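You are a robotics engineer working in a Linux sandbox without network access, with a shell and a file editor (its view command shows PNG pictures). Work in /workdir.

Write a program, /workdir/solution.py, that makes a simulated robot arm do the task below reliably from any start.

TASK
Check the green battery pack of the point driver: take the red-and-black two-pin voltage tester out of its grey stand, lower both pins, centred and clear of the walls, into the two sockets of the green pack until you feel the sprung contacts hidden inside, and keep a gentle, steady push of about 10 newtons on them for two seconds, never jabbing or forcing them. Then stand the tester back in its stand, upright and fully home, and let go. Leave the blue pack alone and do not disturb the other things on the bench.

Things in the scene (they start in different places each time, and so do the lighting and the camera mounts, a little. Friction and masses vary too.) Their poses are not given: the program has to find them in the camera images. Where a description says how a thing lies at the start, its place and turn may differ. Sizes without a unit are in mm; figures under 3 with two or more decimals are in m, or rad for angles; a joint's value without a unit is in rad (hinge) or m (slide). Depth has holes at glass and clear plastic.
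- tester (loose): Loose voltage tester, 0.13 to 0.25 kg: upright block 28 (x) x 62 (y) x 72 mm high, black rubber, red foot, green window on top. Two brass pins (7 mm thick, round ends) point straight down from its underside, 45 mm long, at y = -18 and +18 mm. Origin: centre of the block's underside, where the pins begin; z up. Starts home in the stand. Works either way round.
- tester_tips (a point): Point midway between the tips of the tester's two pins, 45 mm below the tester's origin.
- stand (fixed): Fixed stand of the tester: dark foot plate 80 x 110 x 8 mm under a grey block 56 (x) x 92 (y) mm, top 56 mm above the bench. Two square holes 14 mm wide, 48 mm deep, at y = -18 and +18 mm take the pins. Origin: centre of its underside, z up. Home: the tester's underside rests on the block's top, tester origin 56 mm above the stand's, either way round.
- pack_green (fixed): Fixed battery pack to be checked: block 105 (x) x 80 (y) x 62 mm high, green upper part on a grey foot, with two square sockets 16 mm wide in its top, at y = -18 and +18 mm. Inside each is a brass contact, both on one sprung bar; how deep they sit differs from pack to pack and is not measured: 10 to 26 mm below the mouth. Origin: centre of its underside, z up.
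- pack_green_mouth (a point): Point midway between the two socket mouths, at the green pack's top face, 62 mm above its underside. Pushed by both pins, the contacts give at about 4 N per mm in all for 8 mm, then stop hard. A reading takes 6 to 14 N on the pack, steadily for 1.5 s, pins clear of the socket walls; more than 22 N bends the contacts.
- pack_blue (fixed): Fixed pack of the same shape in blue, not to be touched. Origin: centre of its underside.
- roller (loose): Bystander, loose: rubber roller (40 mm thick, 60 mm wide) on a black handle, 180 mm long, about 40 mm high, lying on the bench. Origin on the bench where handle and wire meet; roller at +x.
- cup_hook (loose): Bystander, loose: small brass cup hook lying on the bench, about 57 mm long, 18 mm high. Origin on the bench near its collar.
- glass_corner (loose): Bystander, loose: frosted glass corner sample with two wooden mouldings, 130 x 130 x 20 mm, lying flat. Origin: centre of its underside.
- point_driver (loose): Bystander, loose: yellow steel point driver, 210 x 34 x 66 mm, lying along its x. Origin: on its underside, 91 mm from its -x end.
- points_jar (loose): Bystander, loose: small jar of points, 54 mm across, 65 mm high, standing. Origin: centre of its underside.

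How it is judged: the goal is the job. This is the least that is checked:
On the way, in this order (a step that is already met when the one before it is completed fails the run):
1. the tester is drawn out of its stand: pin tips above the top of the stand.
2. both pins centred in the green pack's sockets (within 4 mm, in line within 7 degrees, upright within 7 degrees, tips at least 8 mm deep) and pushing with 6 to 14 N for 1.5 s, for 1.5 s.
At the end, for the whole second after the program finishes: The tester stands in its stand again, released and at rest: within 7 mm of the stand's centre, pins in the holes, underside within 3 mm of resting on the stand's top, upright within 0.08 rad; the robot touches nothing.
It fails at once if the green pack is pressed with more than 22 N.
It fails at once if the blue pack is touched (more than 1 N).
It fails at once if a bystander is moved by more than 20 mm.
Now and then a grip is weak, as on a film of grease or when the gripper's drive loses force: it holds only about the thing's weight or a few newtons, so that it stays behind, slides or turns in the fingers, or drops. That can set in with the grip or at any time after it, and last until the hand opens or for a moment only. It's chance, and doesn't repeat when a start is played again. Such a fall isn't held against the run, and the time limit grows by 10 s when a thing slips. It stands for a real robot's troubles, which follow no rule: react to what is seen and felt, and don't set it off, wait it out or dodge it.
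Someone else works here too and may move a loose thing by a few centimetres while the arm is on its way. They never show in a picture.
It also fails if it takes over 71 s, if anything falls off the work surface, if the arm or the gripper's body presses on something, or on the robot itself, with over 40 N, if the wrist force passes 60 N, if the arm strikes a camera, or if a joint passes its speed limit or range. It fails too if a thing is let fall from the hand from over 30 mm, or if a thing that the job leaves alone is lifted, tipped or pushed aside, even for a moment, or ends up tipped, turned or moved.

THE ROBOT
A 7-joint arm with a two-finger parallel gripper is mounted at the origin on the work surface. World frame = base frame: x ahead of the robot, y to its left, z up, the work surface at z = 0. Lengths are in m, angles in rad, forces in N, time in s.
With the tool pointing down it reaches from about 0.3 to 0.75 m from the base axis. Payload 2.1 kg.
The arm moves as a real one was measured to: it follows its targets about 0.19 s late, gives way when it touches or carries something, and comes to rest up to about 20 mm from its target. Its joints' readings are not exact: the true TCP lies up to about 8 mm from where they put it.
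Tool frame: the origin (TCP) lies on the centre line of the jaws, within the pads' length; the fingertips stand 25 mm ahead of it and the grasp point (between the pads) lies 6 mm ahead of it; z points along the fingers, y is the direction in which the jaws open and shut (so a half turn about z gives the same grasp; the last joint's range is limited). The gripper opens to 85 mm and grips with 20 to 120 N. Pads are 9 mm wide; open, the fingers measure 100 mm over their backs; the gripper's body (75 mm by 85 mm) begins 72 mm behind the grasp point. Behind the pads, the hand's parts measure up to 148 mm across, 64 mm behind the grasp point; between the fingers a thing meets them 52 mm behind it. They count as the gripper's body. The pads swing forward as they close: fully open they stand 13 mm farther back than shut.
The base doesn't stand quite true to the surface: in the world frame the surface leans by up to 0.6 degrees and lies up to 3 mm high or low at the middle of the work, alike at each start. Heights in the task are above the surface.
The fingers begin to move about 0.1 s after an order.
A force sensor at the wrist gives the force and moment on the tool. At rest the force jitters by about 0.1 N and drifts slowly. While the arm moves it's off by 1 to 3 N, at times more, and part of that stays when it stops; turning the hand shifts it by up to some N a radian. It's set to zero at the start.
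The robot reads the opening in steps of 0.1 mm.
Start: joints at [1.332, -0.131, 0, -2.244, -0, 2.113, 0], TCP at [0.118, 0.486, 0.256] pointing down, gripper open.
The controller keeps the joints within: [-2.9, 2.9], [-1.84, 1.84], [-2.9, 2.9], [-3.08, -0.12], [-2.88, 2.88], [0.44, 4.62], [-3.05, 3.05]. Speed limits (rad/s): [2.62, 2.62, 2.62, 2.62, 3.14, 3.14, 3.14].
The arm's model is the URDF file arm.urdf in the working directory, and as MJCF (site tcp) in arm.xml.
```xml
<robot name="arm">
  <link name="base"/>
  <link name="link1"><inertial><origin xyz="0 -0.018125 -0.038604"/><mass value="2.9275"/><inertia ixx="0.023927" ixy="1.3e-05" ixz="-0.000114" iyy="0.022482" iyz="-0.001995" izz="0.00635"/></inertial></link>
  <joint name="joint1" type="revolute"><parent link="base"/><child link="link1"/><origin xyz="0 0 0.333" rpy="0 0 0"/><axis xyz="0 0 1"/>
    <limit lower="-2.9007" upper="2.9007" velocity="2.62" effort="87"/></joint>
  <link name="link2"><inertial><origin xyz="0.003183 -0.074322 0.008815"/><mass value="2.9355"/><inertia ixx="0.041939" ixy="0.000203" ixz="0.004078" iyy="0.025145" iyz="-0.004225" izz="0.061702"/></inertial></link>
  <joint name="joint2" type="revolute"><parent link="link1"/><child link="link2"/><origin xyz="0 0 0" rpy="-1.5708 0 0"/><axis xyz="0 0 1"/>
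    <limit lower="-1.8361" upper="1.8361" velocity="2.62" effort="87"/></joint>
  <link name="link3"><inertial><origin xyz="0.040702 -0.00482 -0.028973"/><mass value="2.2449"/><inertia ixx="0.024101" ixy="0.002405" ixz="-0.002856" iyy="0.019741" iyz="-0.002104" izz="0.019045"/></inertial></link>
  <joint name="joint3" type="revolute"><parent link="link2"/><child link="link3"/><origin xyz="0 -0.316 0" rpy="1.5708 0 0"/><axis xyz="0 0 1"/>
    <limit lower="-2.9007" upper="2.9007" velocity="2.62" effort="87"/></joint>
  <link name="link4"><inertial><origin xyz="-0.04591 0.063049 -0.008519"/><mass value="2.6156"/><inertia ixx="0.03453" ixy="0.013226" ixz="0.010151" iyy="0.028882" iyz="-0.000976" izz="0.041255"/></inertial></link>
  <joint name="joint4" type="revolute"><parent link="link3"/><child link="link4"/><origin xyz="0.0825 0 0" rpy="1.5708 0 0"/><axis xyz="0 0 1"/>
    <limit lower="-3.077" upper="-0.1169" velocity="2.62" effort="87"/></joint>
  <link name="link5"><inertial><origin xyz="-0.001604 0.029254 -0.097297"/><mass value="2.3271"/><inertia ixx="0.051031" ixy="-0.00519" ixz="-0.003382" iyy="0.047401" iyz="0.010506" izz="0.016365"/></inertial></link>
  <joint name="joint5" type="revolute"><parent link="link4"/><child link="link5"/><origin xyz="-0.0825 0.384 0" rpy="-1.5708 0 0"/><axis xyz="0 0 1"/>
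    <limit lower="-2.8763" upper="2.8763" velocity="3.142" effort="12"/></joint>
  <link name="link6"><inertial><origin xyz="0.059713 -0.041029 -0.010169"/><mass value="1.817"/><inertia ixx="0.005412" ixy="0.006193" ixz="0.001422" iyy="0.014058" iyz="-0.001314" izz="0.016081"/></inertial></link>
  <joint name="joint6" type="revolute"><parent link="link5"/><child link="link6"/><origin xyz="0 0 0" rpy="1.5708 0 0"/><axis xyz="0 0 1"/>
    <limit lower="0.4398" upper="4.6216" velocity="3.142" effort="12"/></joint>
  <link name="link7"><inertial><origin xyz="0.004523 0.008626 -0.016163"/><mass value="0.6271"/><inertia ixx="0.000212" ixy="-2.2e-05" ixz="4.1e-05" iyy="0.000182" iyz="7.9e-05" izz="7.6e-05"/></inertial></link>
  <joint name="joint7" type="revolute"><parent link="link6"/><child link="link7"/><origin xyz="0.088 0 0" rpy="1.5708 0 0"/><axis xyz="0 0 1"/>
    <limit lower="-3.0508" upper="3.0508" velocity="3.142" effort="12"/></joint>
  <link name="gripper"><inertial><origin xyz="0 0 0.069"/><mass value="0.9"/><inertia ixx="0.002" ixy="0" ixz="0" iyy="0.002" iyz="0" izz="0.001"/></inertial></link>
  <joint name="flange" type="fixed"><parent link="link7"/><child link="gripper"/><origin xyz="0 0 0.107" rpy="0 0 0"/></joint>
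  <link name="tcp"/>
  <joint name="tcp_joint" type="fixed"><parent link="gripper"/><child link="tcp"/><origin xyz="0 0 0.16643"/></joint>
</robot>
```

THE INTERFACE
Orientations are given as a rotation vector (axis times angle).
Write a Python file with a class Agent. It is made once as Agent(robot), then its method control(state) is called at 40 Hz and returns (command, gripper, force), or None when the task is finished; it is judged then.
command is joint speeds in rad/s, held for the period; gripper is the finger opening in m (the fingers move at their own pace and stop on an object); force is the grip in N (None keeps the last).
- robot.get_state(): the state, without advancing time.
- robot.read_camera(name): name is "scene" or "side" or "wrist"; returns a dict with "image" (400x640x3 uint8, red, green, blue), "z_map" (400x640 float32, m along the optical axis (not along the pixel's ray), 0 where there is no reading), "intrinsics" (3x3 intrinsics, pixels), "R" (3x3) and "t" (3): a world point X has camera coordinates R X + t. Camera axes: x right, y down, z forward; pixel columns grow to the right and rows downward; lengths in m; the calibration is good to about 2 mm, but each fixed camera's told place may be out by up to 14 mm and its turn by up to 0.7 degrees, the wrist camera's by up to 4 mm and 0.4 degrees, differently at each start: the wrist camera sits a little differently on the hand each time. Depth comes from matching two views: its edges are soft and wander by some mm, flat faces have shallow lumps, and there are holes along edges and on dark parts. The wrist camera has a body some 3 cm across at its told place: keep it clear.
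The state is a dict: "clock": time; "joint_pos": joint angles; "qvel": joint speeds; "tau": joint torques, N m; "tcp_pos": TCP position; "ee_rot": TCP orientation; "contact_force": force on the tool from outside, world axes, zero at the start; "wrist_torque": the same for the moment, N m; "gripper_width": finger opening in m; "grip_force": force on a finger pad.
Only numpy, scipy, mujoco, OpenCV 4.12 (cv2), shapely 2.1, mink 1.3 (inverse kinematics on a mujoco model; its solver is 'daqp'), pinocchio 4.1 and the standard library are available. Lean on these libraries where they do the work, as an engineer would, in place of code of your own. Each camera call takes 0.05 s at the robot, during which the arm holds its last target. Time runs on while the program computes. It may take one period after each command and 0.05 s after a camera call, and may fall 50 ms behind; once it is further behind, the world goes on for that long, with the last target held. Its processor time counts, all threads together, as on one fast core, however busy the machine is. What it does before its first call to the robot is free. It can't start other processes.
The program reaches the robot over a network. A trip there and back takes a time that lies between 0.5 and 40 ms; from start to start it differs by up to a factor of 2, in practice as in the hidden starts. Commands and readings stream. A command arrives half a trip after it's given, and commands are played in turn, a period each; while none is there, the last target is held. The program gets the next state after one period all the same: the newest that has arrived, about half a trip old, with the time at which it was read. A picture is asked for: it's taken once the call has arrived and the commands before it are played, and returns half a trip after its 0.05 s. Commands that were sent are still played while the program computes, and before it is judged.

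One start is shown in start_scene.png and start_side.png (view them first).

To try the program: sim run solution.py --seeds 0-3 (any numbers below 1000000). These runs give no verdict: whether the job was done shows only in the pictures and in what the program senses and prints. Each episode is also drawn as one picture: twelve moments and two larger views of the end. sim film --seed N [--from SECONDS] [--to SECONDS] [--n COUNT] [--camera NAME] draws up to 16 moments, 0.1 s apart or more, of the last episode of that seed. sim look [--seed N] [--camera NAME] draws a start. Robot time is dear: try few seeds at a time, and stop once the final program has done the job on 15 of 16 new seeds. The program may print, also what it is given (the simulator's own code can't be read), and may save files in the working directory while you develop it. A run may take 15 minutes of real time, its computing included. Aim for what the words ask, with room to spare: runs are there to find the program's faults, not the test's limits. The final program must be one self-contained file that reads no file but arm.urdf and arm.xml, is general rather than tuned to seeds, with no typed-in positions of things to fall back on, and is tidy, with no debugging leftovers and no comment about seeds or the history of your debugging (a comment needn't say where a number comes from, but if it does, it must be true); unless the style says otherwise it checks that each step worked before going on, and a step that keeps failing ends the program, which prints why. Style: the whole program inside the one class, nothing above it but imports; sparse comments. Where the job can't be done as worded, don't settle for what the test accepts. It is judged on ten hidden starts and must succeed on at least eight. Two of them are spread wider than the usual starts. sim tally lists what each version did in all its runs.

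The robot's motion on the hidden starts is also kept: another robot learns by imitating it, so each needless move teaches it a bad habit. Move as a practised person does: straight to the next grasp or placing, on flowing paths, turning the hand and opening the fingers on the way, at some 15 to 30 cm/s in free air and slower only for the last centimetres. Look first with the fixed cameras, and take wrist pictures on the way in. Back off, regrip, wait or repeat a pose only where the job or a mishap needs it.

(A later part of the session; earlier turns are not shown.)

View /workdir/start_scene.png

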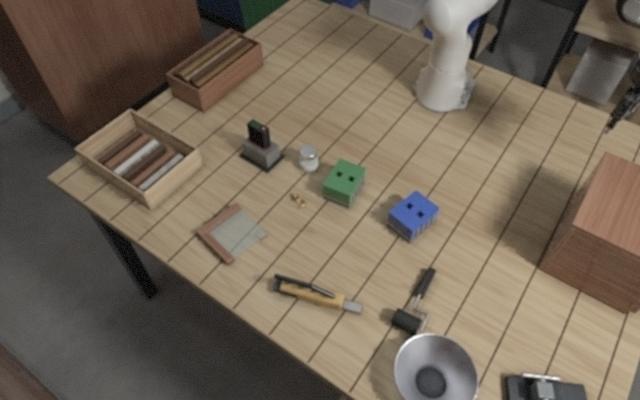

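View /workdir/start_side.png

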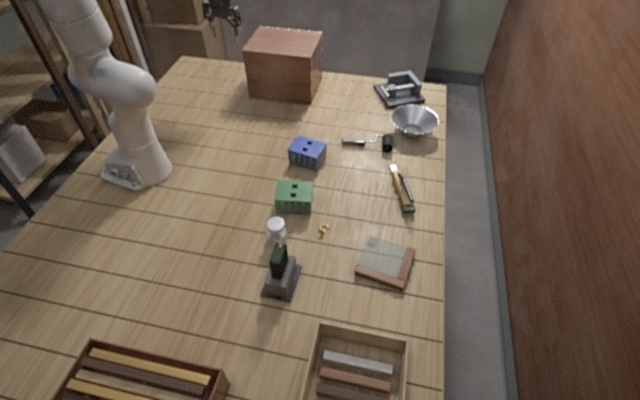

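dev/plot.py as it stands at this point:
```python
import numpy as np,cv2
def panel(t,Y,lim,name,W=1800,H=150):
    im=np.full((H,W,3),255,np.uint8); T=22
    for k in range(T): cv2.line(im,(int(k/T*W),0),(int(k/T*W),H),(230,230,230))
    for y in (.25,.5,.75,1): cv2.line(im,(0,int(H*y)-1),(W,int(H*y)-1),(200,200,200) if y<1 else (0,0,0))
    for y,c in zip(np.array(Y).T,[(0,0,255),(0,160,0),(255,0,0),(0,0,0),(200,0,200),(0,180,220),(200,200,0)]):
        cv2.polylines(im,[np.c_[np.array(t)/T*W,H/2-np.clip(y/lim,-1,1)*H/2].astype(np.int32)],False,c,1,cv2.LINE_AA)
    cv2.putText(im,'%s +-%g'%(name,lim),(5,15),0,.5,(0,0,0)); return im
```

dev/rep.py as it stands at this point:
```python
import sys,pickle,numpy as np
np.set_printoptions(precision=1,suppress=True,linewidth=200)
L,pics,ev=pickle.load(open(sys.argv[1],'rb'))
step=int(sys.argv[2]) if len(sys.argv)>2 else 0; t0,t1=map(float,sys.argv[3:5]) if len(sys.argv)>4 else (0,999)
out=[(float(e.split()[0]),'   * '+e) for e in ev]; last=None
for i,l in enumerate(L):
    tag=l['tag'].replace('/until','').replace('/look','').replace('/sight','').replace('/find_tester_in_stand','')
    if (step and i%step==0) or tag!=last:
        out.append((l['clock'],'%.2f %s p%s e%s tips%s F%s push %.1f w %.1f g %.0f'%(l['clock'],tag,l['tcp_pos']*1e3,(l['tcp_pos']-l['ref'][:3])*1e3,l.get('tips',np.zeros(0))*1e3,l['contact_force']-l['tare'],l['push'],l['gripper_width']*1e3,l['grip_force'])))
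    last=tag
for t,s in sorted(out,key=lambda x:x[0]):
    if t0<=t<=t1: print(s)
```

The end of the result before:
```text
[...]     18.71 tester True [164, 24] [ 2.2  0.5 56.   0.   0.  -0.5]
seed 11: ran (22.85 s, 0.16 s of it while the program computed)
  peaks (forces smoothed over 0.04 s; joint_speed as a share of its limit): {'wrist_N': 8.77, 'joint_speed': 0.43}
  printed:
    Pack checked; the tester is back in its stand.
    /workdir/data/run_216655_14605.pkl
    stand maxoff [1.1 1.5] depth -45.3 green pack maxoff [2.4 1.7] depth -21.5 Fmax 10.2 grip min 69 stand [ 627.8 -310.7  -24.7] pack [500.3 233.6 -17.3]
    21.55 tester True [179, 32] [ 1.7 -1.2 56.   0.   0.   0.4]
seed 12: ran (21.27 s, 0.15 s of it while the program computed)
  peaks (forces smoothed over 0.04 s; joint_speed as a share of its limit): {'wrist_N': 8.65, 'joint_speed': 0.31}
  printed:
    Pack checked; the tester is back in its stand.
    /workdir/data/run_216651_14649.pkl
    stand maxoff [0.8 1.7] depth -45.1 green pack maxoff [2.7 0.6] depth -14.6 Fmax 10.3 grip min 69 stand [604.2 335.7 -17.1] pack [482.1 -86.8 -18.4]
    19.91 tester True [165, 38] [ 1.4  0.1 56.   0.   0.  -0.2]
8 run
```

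```bash
cd /workdir; cat > dev/pl.py <<'E'
import sys,pickle; sys.path.insert(0,'dev'); import plot,numpy as np,cv2
ims=[]
for f in sys.argv[1:]:
    L,_,_=pickle.load(open(f,'rb')); t=np.array([l['clock'] for l in L]); p=np.array([l['tcp_pos'] for l in L])
    k=np.r_[True,np.diff(t)>1e-4]; L=[l for l,a in zip(L,k) if a]; t=t[k]; p=p[k]
    ims+=[plot.panel(t,np.gradient(p,t,axis=0),.4,'v',H=120),plot.panel(t,[l.get('tips',np.zeros(3))*[1e3,1e3,100] for l in L],6,'tips',H=120),plot.panel(t,[np.r_[l['contact_force']-l['tare'],l['grip_force']/7] for l in L],12,'F',H=120),plot.panel(t,[l['cmd'] for l in L],2,'cmd',H=100)]
cv2.imwrite('pics/z.png',np.vstack(ims))
E
python dev/pl.py data/run_216611_9398.pkl data/run_216603_9399.pkl data/run_216639_13262.pkl data/run_216638_13891.pkl; python dev/rep.py data/run_216611_9398.pkl 4 3 14
```

View /workdir/pics/z.png

```text
3.01 reach p[559.5 163.7 206.4] e[ 1.7  2.2 22.5] tips[] F[-1.   0.3 -0.4] push 0.0 w 60.0 g 0
3.11 take/close p[559.2 162.9 190.4] e[ 2.2  2.5 34.5] tips[] F[-0.2  0.6  0.5] push 0.0 w 60.0 g 0
   * 3.17 site stand True [178] [555.7 159.4   5.7   0.1  -1.5  -6.8] d [-1.4  0.  -0.2]
   * 3.17 tester True [178, 32] [ 1.  -0.4 56.   0.   0.  -2. ]
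3.27 take/close p[558.7 161.7 165.4] e[ 2.3  1.8 25.2] tips[] F[-1.  -0.6  1. ] push 0.0 w 60.0 g 0
3.37 take/close p[558.4 161.2 149.4] e[ 2.6  1.8 22.4] tips[] F[-0.8  1.1  0.7] push 0.0 w 60.0 g 0
3.47 take/close p[557.5 160.9 134.2] e[ 2.1  1.8 16.3] tips[] F[-0.3  0.3  0.3] push 0.0 w 60.0 g 0
3.57 take/close p[557.  160.5 123.2] e[ 1.7  1.7 10. ] tips[] F[-0.7 -0.6 -1.1] push 0.0 w 60.0 g 0
3.67 take/close p[557.  160.4 117.5] e[1.8 1.6 5.7] tips[] F[-1.2  0.  -0.8] push 0.0 w 60.0 g 0
3.77 take/close p[557.  160.3 115.7] e[1.7 1.5 4. ] tips[] F[-0.8  0.1  0.2] push 0.0 w 60.0 g 0
3.87 take/close p[556.6 160.2 115.4] e[1.4 1.4 3.6] tips[] F[-0.6  0.2 -0.2] push 0.0 w 60.0 g 0
3.89 take/close/wait p[556.5 160.2 115.3] e[1.3 1.4 3.5] tips[] F[-0.4  0.4  0. ] push 0.0 w 60.0 g 0
3.97 take/close/wait p[556.2 160.  114.9] e[1.  1.2 3.1] tips[] F[-0.4  0.7 -0.1] push 0.0 w 60.0 g 0
4.04 take/close p[556.1 159.8 114.4] e[0.9 1.  2.6] tips[] F[-0.4  0.3 -0.3] push 0.0 w 55.3 g 0
4.07 take/close p[556.1 159.8 114.3] e[0.9 0.9 2.5] tips[] F[-0.5  0.2  0. ] push 0.0 w 51.6 g 0
4.17 take/close p[556.  159.7 113.8] e[0.8 0.9 2.1] tips[] F[-0.4  0.3 -0. ] push 0.0 w 36.6 g 0
4.24 take p[555.9 159.6 113.8] e[0.6 0.8 2. ] tips[  1.6  -0.4 -45. ] F[-5.2 -0.5  8.7] push 0.0 w 26.3 g 70
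4.27 take p[556.2 159.4 114.1] e[0.9 0.6 2.3] tips[  2.   -0.5 -44.7] F[-0.1  0.4  0.8] push 0.0 w 26.2 g 69
4.37 take p[556.2 159.2 113.9] e[1.  0.4 1.2] tips[  2.1  -0.8 -44.9] F[-1.   0.3  1.4] push 0.0 w 26.1 g 69
4.47 take p[556.2 159.2 114. ] e[ 1.1  0.3 -2. ] tips[  2.   -0.7 -44.8] F[-1.1  0.2 -1. ] push 0.0 w 26.1 g 68
4.57 take p[555.8 159.1 115. ] e[ 1.   0.1 -7.3] tips[  1.7  -0.9 -43.8] F[-0.3  0.1 -1.5] push 0.0 w 27.2 g 28
4.67 take p[555.4 158.9 119.5] e[  0.8  -0.2 -11.8] tips[  1.3  -1.2 -39.2] F[-0.7 -0.4 -1.2] push 0.0 w 27.2 g 27
4.77 take p[555.6 158.9 128.5] e[  1.4  -0.4 -13.6] tips[  1.7  -1.2 -30.3] F[-0.3 -0.7 -1.2] push 0.0 w 27.2 g 27
4.82 check_pack/carry_to p[555.8 158.9 134.1] e[  2.   -0.5 -18.9] tips[  3.8  -0.2 -15.6] F[ 0.2  0.7 -1.1] push 0.0 w 27.2 g 27
   * 4.88 held False jaw -1.4 [44] [  -0.4   -0.7   50.9 -179.6    0.8   89.7] [-0.  -0.1 95.9]
4.93 check_pack/carry_to p[555.7 158.8 148.1] e[  2.1  -0.7 -10. ] tips[ 3.9 -0.2 -9.6] F[ 0.1  0.5 -0.4] push 0.0 w 27.2 g 27
5.03 check_pack/carry_to p[555.5 158.7 158.6] e[  2.1  -0.9 -10. ] tips[ 3.7 -0.5  0.9] F[-0.7  0.2 -0.4] push 0.0 w 27.2 g 27
5.06 check_pack/carry_to/wait p[555.3 158.7 160.8] e[  2.1  -0.9 -10.4] tips[ 3.3 -0.7  3.2] F[-0.3  0.2 -0.4] push 0.0 w 27.2 g 27
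5.13 check_pack/carry_to/wait p[554.9 158.8 167.9] e[  1.8  -0.3 -11.5] tips[ 2.2 -1.  10.3] F[ 1.  -0.1 -2.5] push 0.0 w 27.2 g 27
5.23 check_pack/carry_to/wait p[554.8 158.9 178.7] e[  1.    4.2 -10.3] tips[ 2.3 -0.9 21. ] F[-0.8 -0.  -2.1] push 0.0 w 27.2 g 27
5.33 check_pack/carry_to/wait p[555.5 156.6 189.2] e[-0.7 12.9 -6.6] tips[ 3.7 -3.  31.5] F[-0.9  1.7 -1.8] push 0.0 w 27.2 g 27
5.43 check_pack/carry_to/wait p[557.3 147.6 197.4] e[-3.1 22.1 -2.1] tips[  6.7 -11.8  39.7] F[ 0.   1.6 -1. ] push 0.0 w 27.2 g 27
5.46 check_pack/carry_to p[558.  144.  198.9] e[-5.  29.9 -1.4] tips[  7.8 -15.3  41.1] F[-0.4  1.3 -0.1] push 0.0 w 27.2 g 27
5.48 check_pack/carry_to/wait p[558.8 139.9 200.1] e[-8.5 44.5 -0.4] tips[ 14.  -32.4  44.4] F[ 0.2  0.7 -0. ] push 0.0 w 27.2 g 27
   * 5.55 held False jaw -1.4 [52] [  -0.4   -0.5   51.  -179.7    1.    89.5] [-0.2  0.2 96. ]
5.60 check_pack/carry_to/wait p[564.6 114.5 203.2] e[-5.8 32.   2.9] tips[ 18.2 -44.1  45.1] F[-0.3  0.  -0.1] push 0.0 w 27.2 g 27
5.70 check_pack/carry_to/wait p[569.6  89.1 203.9] e[-6.8 32.6  4. ] tips[ 26.1 -68.8  45.7] F[-1.4  1.4 -0.3] push 0.0 w 27.2 g 27
5.80 check_pack/carry_to/wait p[575.5  62.2 204.4] e[-7.  31.7  4.9] tips[ 35.  -94.9  46. ] F[-2.   0.3 -0.4] push 0.0 w 27.2 g 27
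5.90 check_pack/carry_to/wait p[582.   35.1 204.3] e[-6.6 30.6  5.2] tips[  44.6 -121.    45.7] F[-0.3  0.6 -1.2] push 0.0 w 27.2 g 27
5.95 check_pack/carry_to p[585.2  21.9 204. ] e[-8.  36.8  5.3] tips[  49.2 -133.8   45.3] F[-0.2  0.9 -0.2] push 0.0 w 27.2 g 27
5.97 check_pack/carry_to/wait p[586.7  15.4 203.8] e[-9.5 43.3  5.2] tips[  55.8 -153.6   44.3] F[-0.4  1.2 -0.6] push 0.0 w 27.2 g 27
   * 6.03 held False jaw -1.4 [57] [   0.2   -1.1   51.1 -179.1    0.6   89.6] [ 0.9 -0.6 96.1]
6.06 check_pack/carry_to/wait p[591.8  -6.1 203.1] e[-5.9 28.2  4.6] tips[  58.  -159.9   44.1] F[-1.2  0.8 -0.6] push 0.0 w 27.2 g 27
6.16 check_pack/carry_to/wait p[597.7 -31.2 202.4] e[-6.  29.1  4.4] tips[-57.1 152.7  44.3] F[-0.8  0.3 -1.9] push 0.0 w 27.2 g 27
6.26 check_pack/carry_to/wait p[603.5 -55.4 202.1] e[-6.3 30.9  4.5] tips[-48.2 129.6  44. ] F[-0.8  1.3 -0. ] push 0.0 w 27.2 g 27
6.36 check_pack/carry_to/wait p[609.5 -81.  202.2] e[-6.4 31.2  5. ] tips[-38.8 105.   44.1] F[-0.6  1.5 -0.8] push 0.0 w 27.2 g 27
6.43 check_pack/carry_to p[ 614.  -101.   202.2] e[-7.8 36.8  5.5] tips[-31.6  85.9  44.2] F[-0.8  1.8 -1.2] push 0.0 w 27.2 g 27
6.46 check_pack/carry_to p[ 615.5 -107.7  202.2] e[-10.4  47.6   5.7] tips[-24.1  64.3  44. ] F[-0.6  0.2 -1.8] push 0.0 w 27.2 g 27
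   * 6.52 held False jaw -1.4 [58] [   0.1   -1.3   51.  -179.3    0.4   89.7] [ 0.7 -1.  96. ]
6.62 check_pack/carry_to p[ 624.8 -148.7  201.6] e[-5.4 24.9  5.4] tips[-14.9  40.   43.6] F[-0.6 -2.  -2.4] push 0.0 w 27.2 g 27
6.69 check_pack/insert/line_up p[ 628.5 -164.5  201.1] e[-4.7 21.8  5.3] tips[ 2.1 23.3 35.2] F[ 0.3 -0.5 -1.1] push 0.0 w 27.2 g 27
   * 6.75 held False jaw -1.4 [54] [  -0.2   -1.1   51.  -179.6    0.5   89.6] [ 0.1 -0.8 96. ]
   * 6.75 site green pack True [122] [ 626.2 -198.9    7.9   -0.4   -1.4   -8.2] d [-6.3 -8.5  7.9] tips [ 2.1 23.3 35.2]
6.78 check_pack/insert/line_up p[ 631.7 -178.2  201. ] e[-1.7  9.6  5.3] tips[ 3.4 19.8 35.1] F[ 0.3 -0.8 -0.5] push 0.0 w 27.2 g 27
6.88 check_pack/insert/line_up p[ 634.  -187.6  200.8] e[1.4 3.2 7.6] tips[ 7.1 10.8 34.8] F[ 0.  -1.2 -0.7] push 0.0 w 27.2 g 27
6.97 check_pack/insert/line_up p[ 633.4 -190.7  198.8] e[ 3.7  2.1 11.3] tips[ 6.8  7.7 32.8] F[-0.4 -0.1  0.2] push 0.0 w 27.2 g 27
7.08 check_pack/insert/line_up p[ 632.6 -192.4  193.5] e[ 6.1  2.6 12.4] tips[ 7.   5.8 27.5] F[-0.8  0.8 -0.4] push 0.0 w 27.2 g 27
7.17 check_pack/insert/line_up p[ 630.4 -194.7  185.8] e[6.  1.8 8.8] tips[ 6.   3.1 19.7] F[-0.4 -0.1 -1. ] push 0.0 w 27.2 g 27
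7.28 check_pack/insert/line_up p[ 627.7 -196.7  180. ] e[3.9 0.2 4.1] tips[ 3.9 -0.  12.5] F[-0.7 -0.1 -1.8] push 0.0 w 27.2 g 27
   * 7.34 held False jaw -1.4 [53] [  -0.2   -1.1   51.  -179.6    0.6   89.7] [ 0.1 -0.6 96. ]
   * 7.34 site green pack True [98] [ 625.9 -198.9    8.    -0.4   -1.4   -8.3] d [-0.3 -0.   0.1] tips [ 3.9 -0.  12.5]
7.44 check_pack/insert/line_up p[ 626.6 -197.5  179. ] e[ 3.  -0.7  3. ] tips[ 3.8 -0.1 12.9] F[-0.2  0.2 -0.7] push 0.0 w 27.2 g 27
7.54 check_pack/insert/line_up p[ 626.7 -197.5  179.7] e[ 3.2 -0.7  3.7] tips[ 4.1 -0.2 13.6] F[-0.2  0.  -1. ] push 0.0 w 27.2 g 27
7.64 check_pack/insert/line_up p[ 626.6 -197.5  179.6] e[ 3.1 -0.7  3.5] tips[ 4.  -0.2 13.5] F[-0.  -0.  -1.3] push 0.0 w 27.2 g 27
7.74 check_pack/insert/line_up p[ 626.3 -197.4  179.1] e[ 2.7 -0.6  3.1] tips[ 3.5 -0.  13. ] F[-0.2  0.2 -1. ] push 0.0 w 27.2 g 27
7.84 check_pack/insert/line_up p[ 626.  -197.4  178.9] e[ 2.5 -0.5  2.9] tips[ 3.2 -0.1 12.8] F[-0.4  0.3 -1.1] push 0.0 w 27.2 g 27
7.94 check_pack/insert/line_up p[ 625.9 -197.3  178.8] e[ 2.4 -0.5  2.8] tips[ 3.1 -0.1 12.7] F[-0.3  0.2 -0.9] push 0.0 w 27.2 g 27
8.04 check_pack/insert/line_up p[ 625.8 -197.3  178.7] e[ 2.3 -0.5  2.7] tips[ 3.  -0.  12.6] F[-0.3  0.1 -1. ] push 0.0 w 27.2 g 27
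8.14 check_pack/insert/line_up p[ 625.6 -197.3  178.5] e[ 2.1 -0.5  2.4] tips[ 2.7 -0.  12.4] F[-0.7 -0.  -1. ] push 0.0 w 27.2 g 27
8.24 check_pack/insert/line_up p[ 625.4 -197.2  178.2] e[ 1.9 -0.4  2.2] tips[ 2.4 -0.  12.1] F[-0.3  0.2 -1.2] push 0.0 w 27.2 g 27
8.34 check_pack/insert/lower_into p[ 625.2 -197.2  178. ] e[ 1.7 -0.4  2. ] tips[ 2.2 -0.  11.9] F[-0.3  0.2 -0.1] push 0.0 w 27.2 g 27
8.44 check_pack/insert/lower_into p[ 625.1 -197.1  177.8] e[ 1.6 -0.3  2.6] tips[ 2.  -0.  11.8] F[-0.   0.4 -0. ] push 0.0 w 27.2 g 27
8.54 check_pack/insert/lower_into p[ 624.6 -197.1  177.3] e[ 1.1 -0.2  4.7] tips[ 1.4  0.  11.3] F[0.1 0.3 0.5] push 0.0 w 27.2 g 27
8.64 check_pack/insert/lower_into p[ 624.  -196.9  175.7] e[ 0.3 -0.   6. ] tips[0.7 0.1 9.6] F[-0.2  0.2  0.2] push 0.0 w 27.2 g 27
8.74 check_pack/insert/lower_into p[ 623.7 -196.8  173.5] e[-0.1  0.1  6.8] tips[0.4 0.1 7.5] F[-0.2  0.6  0.4] push 0.0 w 27.2 g 27
8.84 check_pack/insert/lower_into p[ 623.7 -196.8  170.8] e[-0.1  0.2  7.2] tips[0.3 0.2 4.8] F[-0.1  0.   0.4] push 0.0 w 27.2 g 27
8.94 check_pack/insert/lower_into p[ 623.9 -196.8  167.5] e[0.  0.1 6.8] tips[0.5 0.2 1.4] F[-0.3  0.  -0.4] push 0.0 w 27.2 g 27
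9.04 check_pack/insert/lower_into p[ 624.3 -197.   163.9] e[0.3 0.  6. ] tips[ 0.7  0.1 -2.1] F[0.3 0.1 0.2] push 0.0 w 27.2 g 27
9.14 check_pack/insert/lower_into p[ 624.5 -197.   160.7] e[0.5 0.  4.9] tips[ 0.9  0.1 -5.4] F[-0.2  0.3  0. ] push 0.0 w 27.2 g 27
9.24 check_pack/insert/lower_into p[ 624.6 -197.1  158.3] e[ 0.5 -0.1  4. ] tips[ 0.9  0.1 -7.7] F[-0.  -0.8 -0.5] push 0.0 w 27.2 g 27
9.34 check_pack/insert/lower_into p[ 624.6 -197.1  157. ] e[ 0.6 -0.   3.9] tips[ 0.9  0.1 -9.1] F[ 0.3 -0.3 -0.6] push 0.0 w 27.2 g 27
9.44 check_pack/insert/lower_into p[ 624.6 -197.1  155.9] e[ 0.6 -0.   4.1] tips[  0.9   0.1 -10.1] F[ 0.3 -0.2 -0.2] push 0.0 w 27.2 g 27
9.54 check_pack/insert/lower_into p[ 624.6 -197.   154.7] e[0.5 0.  4.1] tips[  0.8   0.2 -11.3] F[-0.1 -0.1  0.1] push 0.0 w 27.2 g 27
9.64 check_pack/insert/lower_into p[ 624.7 -197.1  153.8] e[ 0.5 -0.   4.3] tips[  0.8   0.1 -12.3] F[-0.3 -0.1  1.5] push 0.0 w 27.2 g 27
9.74 check_pack/insert/lower_into p[ 624.8 -197.2  153.7] e[ 0.6 -0.1  5.4] tips[  0.9   0.  -12.4] F[-0.3 -0.   1.9] push 0.0 w 27.2 g 27
9.84 check_pack/insert/lower_into p[ 624.7 -197.2  153.5] e[ 0.5 -0.1  6.4] tips[  0.9   0.  -12.6] F[-0.4  0.   2.4] push 0.0 w 27.2 g 27
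9.94 check_pack/insert/lower_into p[ 624.7 -197.2  153.2] e[ 0.5 -0.   7.6] tips[  0.9   0.  -12.9] F[-0.8  0.1  3.1] push 0.0 w 27.2 g 27
9.97 check_pack/press p[ 624.7 -197.2  153.1] e[ 0.4 -0.1  8. ] tips[  0.4   0.  -13. ] F[-0.8  0.2  3.3] push 2.4 w 27.2 g 27
   * 10.03 held False jaw -1.4 [54] [  -0.1   -1.    51.  -179.4    0.6   89.6] [ 0.3 -0.5 95.9]
   * 10.03 site green pack True [65] [ 626.5 -198.9    8.    -0.4   -1.4   -8.1] d [ 0.6  0.  -0. ] tips [  0.4   0.  -13. ]
10.11 check_pack/press p[ 624.7 -197.2  152.7] e[ 0.4 -0.1  7.9] tips[  0.5  -0.  -13.2] F[-0.9  0.4  4. ] push 3.5 w 27.2 g 27
10.21 check_pack/press p[ 624.6 -197.2  152.4] e[ 0.3 -0.1  7.6] tips[  0.3  -0.  -13.5] F[-0.5 -0.1  4.2] push 5.0 w 27.2 g 27
10.31 check_pack/press p[ 624.4 -197.2  151.8] e[ 0.2 -0.   6.9] tips[  0.1  -0.  -14.2] F[ 0.3 -0.3  4.2] push 6.5 w 27.2 g 27
10.41 check_pack/press p[ 624.  -197.   150.3] e[-0.2  0.1  5.4] tips[ -0.6   0.1 -15.7] F[-0.1 -0.2  3.5] push 8.0 w 27.3 g 27
10.51 check_pack/press p[ 623.5 -196.9  148.4] e[-0.7  0.3  3.6] tips[ -1.4   0.3 -17.4] F[1.4 0.  6.8] push 9.4 w 26.2 g 68
   * 10.62 held True jaw -1.4 [52] [  -0.5   -0.8   47.5 -179.3    0.7   90. ] [ 0.1 -0.3 92.5]
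   * 10.62 site green pack True [66] [ 625.4 -198.7    7.8   -0.4   -1.4   -8. ] d [-1.1  0.2 -0.2] tips [  0.   -0.1 -13.9]
10.67 check_pack/press p[ 623.7 -197.   148.4] e[-0.5  0.2  3.6] tips[  0.1  -0.1 -13.9] F[-0.8  0.2  7.4] push 0.0 w 26.2 g 68
10.69 check_pack/press/regrip/open p[ 623.7 -197.   148.4] e[-0.5  0.2  3.6] tips[  0.1  -0.1 -13.9] F[-0.9  0.2  7.5] push 0.0 w 26.2 g 68
10.77 check_pack/press/regrip/open p[ 623.9 -197.   148.7] e[-0.4  0.2  3.9] tips[  0.4  -0.1 -13.6] F[-2.1  0.3  6.1] push 0.0 w 26.2 g 68
10.87 check_pack/press/regrip/open p[ 624.5 -197.2  149.1] e[ 0.3 -0.1  4.3] tips[  1.3  -0.3 -13.2] F[-0.1  0.1  1.5] push 0.0 w 34.7 g 0
10.89 check_pack/press/regrip/close p[ 624.7 -197.2  149.1] e[ 0.4 -0.1  4.2] tips[  1.5  -0.3 -13.3] F[-0.2  0.   1.6] push 0.0 w 37.3 g 0
10.97 check_pack/press/regrip/close/wait p[ 624.9 -197.3  148.9] e[ 0.9 -0.1  2.2] tips[  1.8  -0.3 -13.4] F[-0.4 -0.1  1.2] push 0.0 w 37.9 g 0
11.07 check_pack/press/regrip/close/wait p[ 625.  -197.4  149.4] e[ 1.4 -0.  -1.2] tips[  2.   -0.5 -12.9] F[-0.3  0.3  0.5] push 0.0 w 38.0 g 0
11.12 check_pack/press/regrip/close p[ 625.1 -197.7  150.9] e[ 1.6 -0.4 -0. ] tips[  2.3  -0.8 -11.5] F[0.  0.1 1.5] push 0.0 w 33.3 g 0
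11.17 check_pack/press/regrip p[ 625.  -198.   152.3] e[ 1.5 -0.7  1.4] tips[  1.5  -0.  -13.9] F[ 0.7 -0.   1.7] push 0.0 w 26.5 g 62
11.19 check_pack/insert/line_up p[ 625.  -198.1  152.7] e[ 1.4 -0.8  1.4] tips[  0.7   0.  -12.2] F[-0.2 -0.3  1.1] push 0.0 w 26.2 g 69
   * 11.25 held True jaw -1.4 [52] [   0.6   -1.3   49.6 -179.     0.4   89.9] [ 1.4 -1.  94.6]
   * 11.25 site green pack True [68] [ 626.5 -198.7    8.    -0.4   -1.4   -8. ] d [ 1.1 -0.1  0.2] tips [  0.7   0.  -12.2]
11.32 check_pack/insert/line_up p[ 624.9 -198.1  152.4] e[ 0.7 -0.9 -1.9] tips[  0.7   0.  -12.2] F[-0.2  0.2  1.7] push 0.0 w 26.2 g 69
   * 11.47 held False jaw -1.4 [49] [   0.5   -1.2   49.6 -179.     0.5   90.2] [ 1.3 -0.8 94.6]
   * 11.47 site green pack True [70] [ 625.8 -198.8    8.2   -0.4   -1.4   -8. ] d [-0.6 -0.1  0.2] tips [ 1.9  0.7 -9.5]
11.49 check_pack/insert/line_up p[ 625.5 -197.1  155.9] e[ 1.1 -0.  -0.6] tips[ 2.1  0.8 -8.9] F[0.7 0.8 1.4] push 0.0 w 26.2 g 69
11.59 check_pack/insert/line_up p[ 625.4 -197.6  156.2] e[ 1.4 -0.5 -0.4] tips[ 2.1  0.2 -8.6] F[-0.1 -0.6 -0.2] push 0.0 w 26.2 g 69
11.67 check_pack/insert/lower_into p[ 624.5 -198.1  156.6] e[ 0.6 -1.  -0. ] tips[ 1.  -0.8 -8.2] F[ 0.5 -0.2 -0.1] push 0.0 w 26.2 g 69
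11.69 check_pack/insert/lower_into p[ 624.1 -198.1  156.7] e[ 0.2 -1.1  0.2] tips[ 0.5 -1.  -8. ] F[ 0.7 -0.2 -0.2] push 0.0 w 26.2 g 69
11.79 check_pack/insert/lower_into p[ 623.7 -197.9  157.2] e[-0.3 -0.8  1.2] tips[-0.2 -1.  -7.5] F[0.3 0.1 0.4] push 0.0 w 26.2 g 69
11.89 check_pack/insert/lower_into p[ 623.7 -197.7  157.2] e[-0.3 -0.6  2.3] tips[-0.2 -0.7 -7.5] F[-0.1  0.3 -0.1] push 0.0 w 26.2 g 69
11.99 check_pack/insert/lower_into p[ 623.7 -197.7  157.2] e[-0.3 -0.6  3.5] tips[-0.1 -0.8 -7.5] F[-0.2  0.1 -0.2] push 0.0 w 26.2 g 69
12.09 check_pack/insert/lower_into p[ 623.9 -197.8  157.1] e[-0.1 -0.6  4.5] tips[ 0.1 -0.8 -7.7] F[-0.2  0.2 -0. ] push 0.0 w 26.2 g 69
12.19 check_pack/insert/lower_into p[ 624.  -197.8  156.1] e[-0.  -0.6  4.8] tips[ 0.3 -0.8 -8.6] F[-0.2  0.2 -0.1] push 0.0 w 26.2 g 69
12.29 check_pack/insert/lower_into p[ 624.  -197.7  154.4] e[-0.1 -0.6  4.3] tips[  0.1  -0.7 -10.4] F[-0.  -0.5 -0. ] push 0.0 w 26.2 g 69
12.39 check_pack/insert/lower_into p[ 623.9 -197.7  152.7] e[-0.2 -0.5  3.7] tips[ -0.   -0.7 -12.1] F[-0.5  0.1  1. ] push 0.0 w 26.2 g 69
12.49 check_pack/insert/lower_into p[ 624.  -197.7  152.3] e[-0.1 -0.5  4.5] tips[  0.1  -0.7 -12.5] F[-0.4  0.2  2.1] push 0.0 w 26.2 g 69
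12.59 check_pack/insert/lower_into p[ 624.2 -197.8  152.3] e[ 0.  -0.6  5.8] tips[  0.3  -0.7 -12.4] F[-0.2 -0.   2.1] push 0.0 w 26.2 g 69
12.69 check_pack/insert/lower_into p[ 624.2 -197.8  152. ] e[ 0.  -0.6  6.7] tips[  0.3  -0.7 -12.7] F[-0.8 -0.   2.5] push 0.0 w 26.2 g 69
12.79 check_pack/press p[ 624.2 -197.7  151.7] e[-0.1 -0.5  8. ] tips[  0.1  -0.8 -12.9] F[-0.8 -0.1  3.5] push 2.4 w 26.2 g 69
   * 12.86 held False jaw -1.4 [51] [   0.5   -1.3   49.5 -179.     0.3   90.3] [ 1.3 -1.  94.5]
   * 12.86 site green pack True [68] [ 625.8 -198.6    8.    -0.4   -1.4   -8.2] d [-0.   0.1 -0.2] tips [  0.1  -0.8 -12.9]
12.96 check_pack/press p[ 624.1 -197.7  151.5] e[-0.1 -0.5  8.1] tips[  0.1  -0.8 -13.1] F[-0.7  0.1  4.1] push 3.9 w 26.2 g 69
13.06 check_pack/press p[ 624.1 -197.7  151.4] e[-0.1 -0.5  8. ] tips[  0.1  -0.8 -13.1] F[-0.6 -0.   4.2] push 5.4 w 26.2 g 69
13.16 check_pack/press p[ 624.  -197.7  150.9] e[-0.2 -0.5  7.6] tips[ -0.1  -0.8 -13.6] F[ 0.2 -0.1  5.4] push 6.6 w 26.2 g 69
13.26 check_pack/press p[ 623.9 -197.7  150.6] e[-0.3 -0.4  7.2] tips[ -0.2  -0.7 -13.9] F[ 0.6 -0.3  6.2] push 7.7 w 26.2 g 69
13.36 check_pack/press p[ 623.8 -197.6  150.4] e[-0.4 -0.4  7. ] tips[ -0.3  -0.7 -14.1] F[ 1.  -0.6  7.1] push 8.5 w 26.2 g 69
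13.46 check_pack/press p[ 623.8 -197.6  150.2] e[-0.4 -0.4  6.8] tips[ -0.4  -0.7 -14.3] F[ 1.3 -0.5  7.5] push 9.2 w 26.2 g 70
13.56 check_pack/press p[ 623.8 -197.6  150. ] e[-0.5 -0.4  6.6] tips[ -0.5  -0.7 -14.5] F[ 1.7 -0.8  8.1] push 9.7 w 26.2 g 70
13.66 check_pack/press p[ 623.7 -197.6  149.9] e[-0.5 -0.4  6.5] tips[ -0.6  -0.7 -14.6] F[ 1.7 -0.9  8.7] push 10.1 w 26.2 g 70
13.76 check_pack/press p[ 623.7 -197.6  149.7] e[-0.5 -0.4  6.3] tips[ -0.5  -0.7 -14.8] F[ 1.5 -0.9  9.3] push 10.4 w 26.2 g 70
13.86 check_pack/press p[ 623.7 -197.6  149.6] e[-0.5 -0.4  6.2] tips[ -0.5  -0.7 -14.9] F[ 1.4 -0.9  9.7] push 10.5 w 26.2 g 70
13.96 check_pack/press p[ 623.8 -197.6  149.6] e[-0.5 -0.4  6.2] tips[ -0.5  -0.7 -14.9] F[ 1.3 -0.8  9.6] push 10.6 w 26.2 g 70
```

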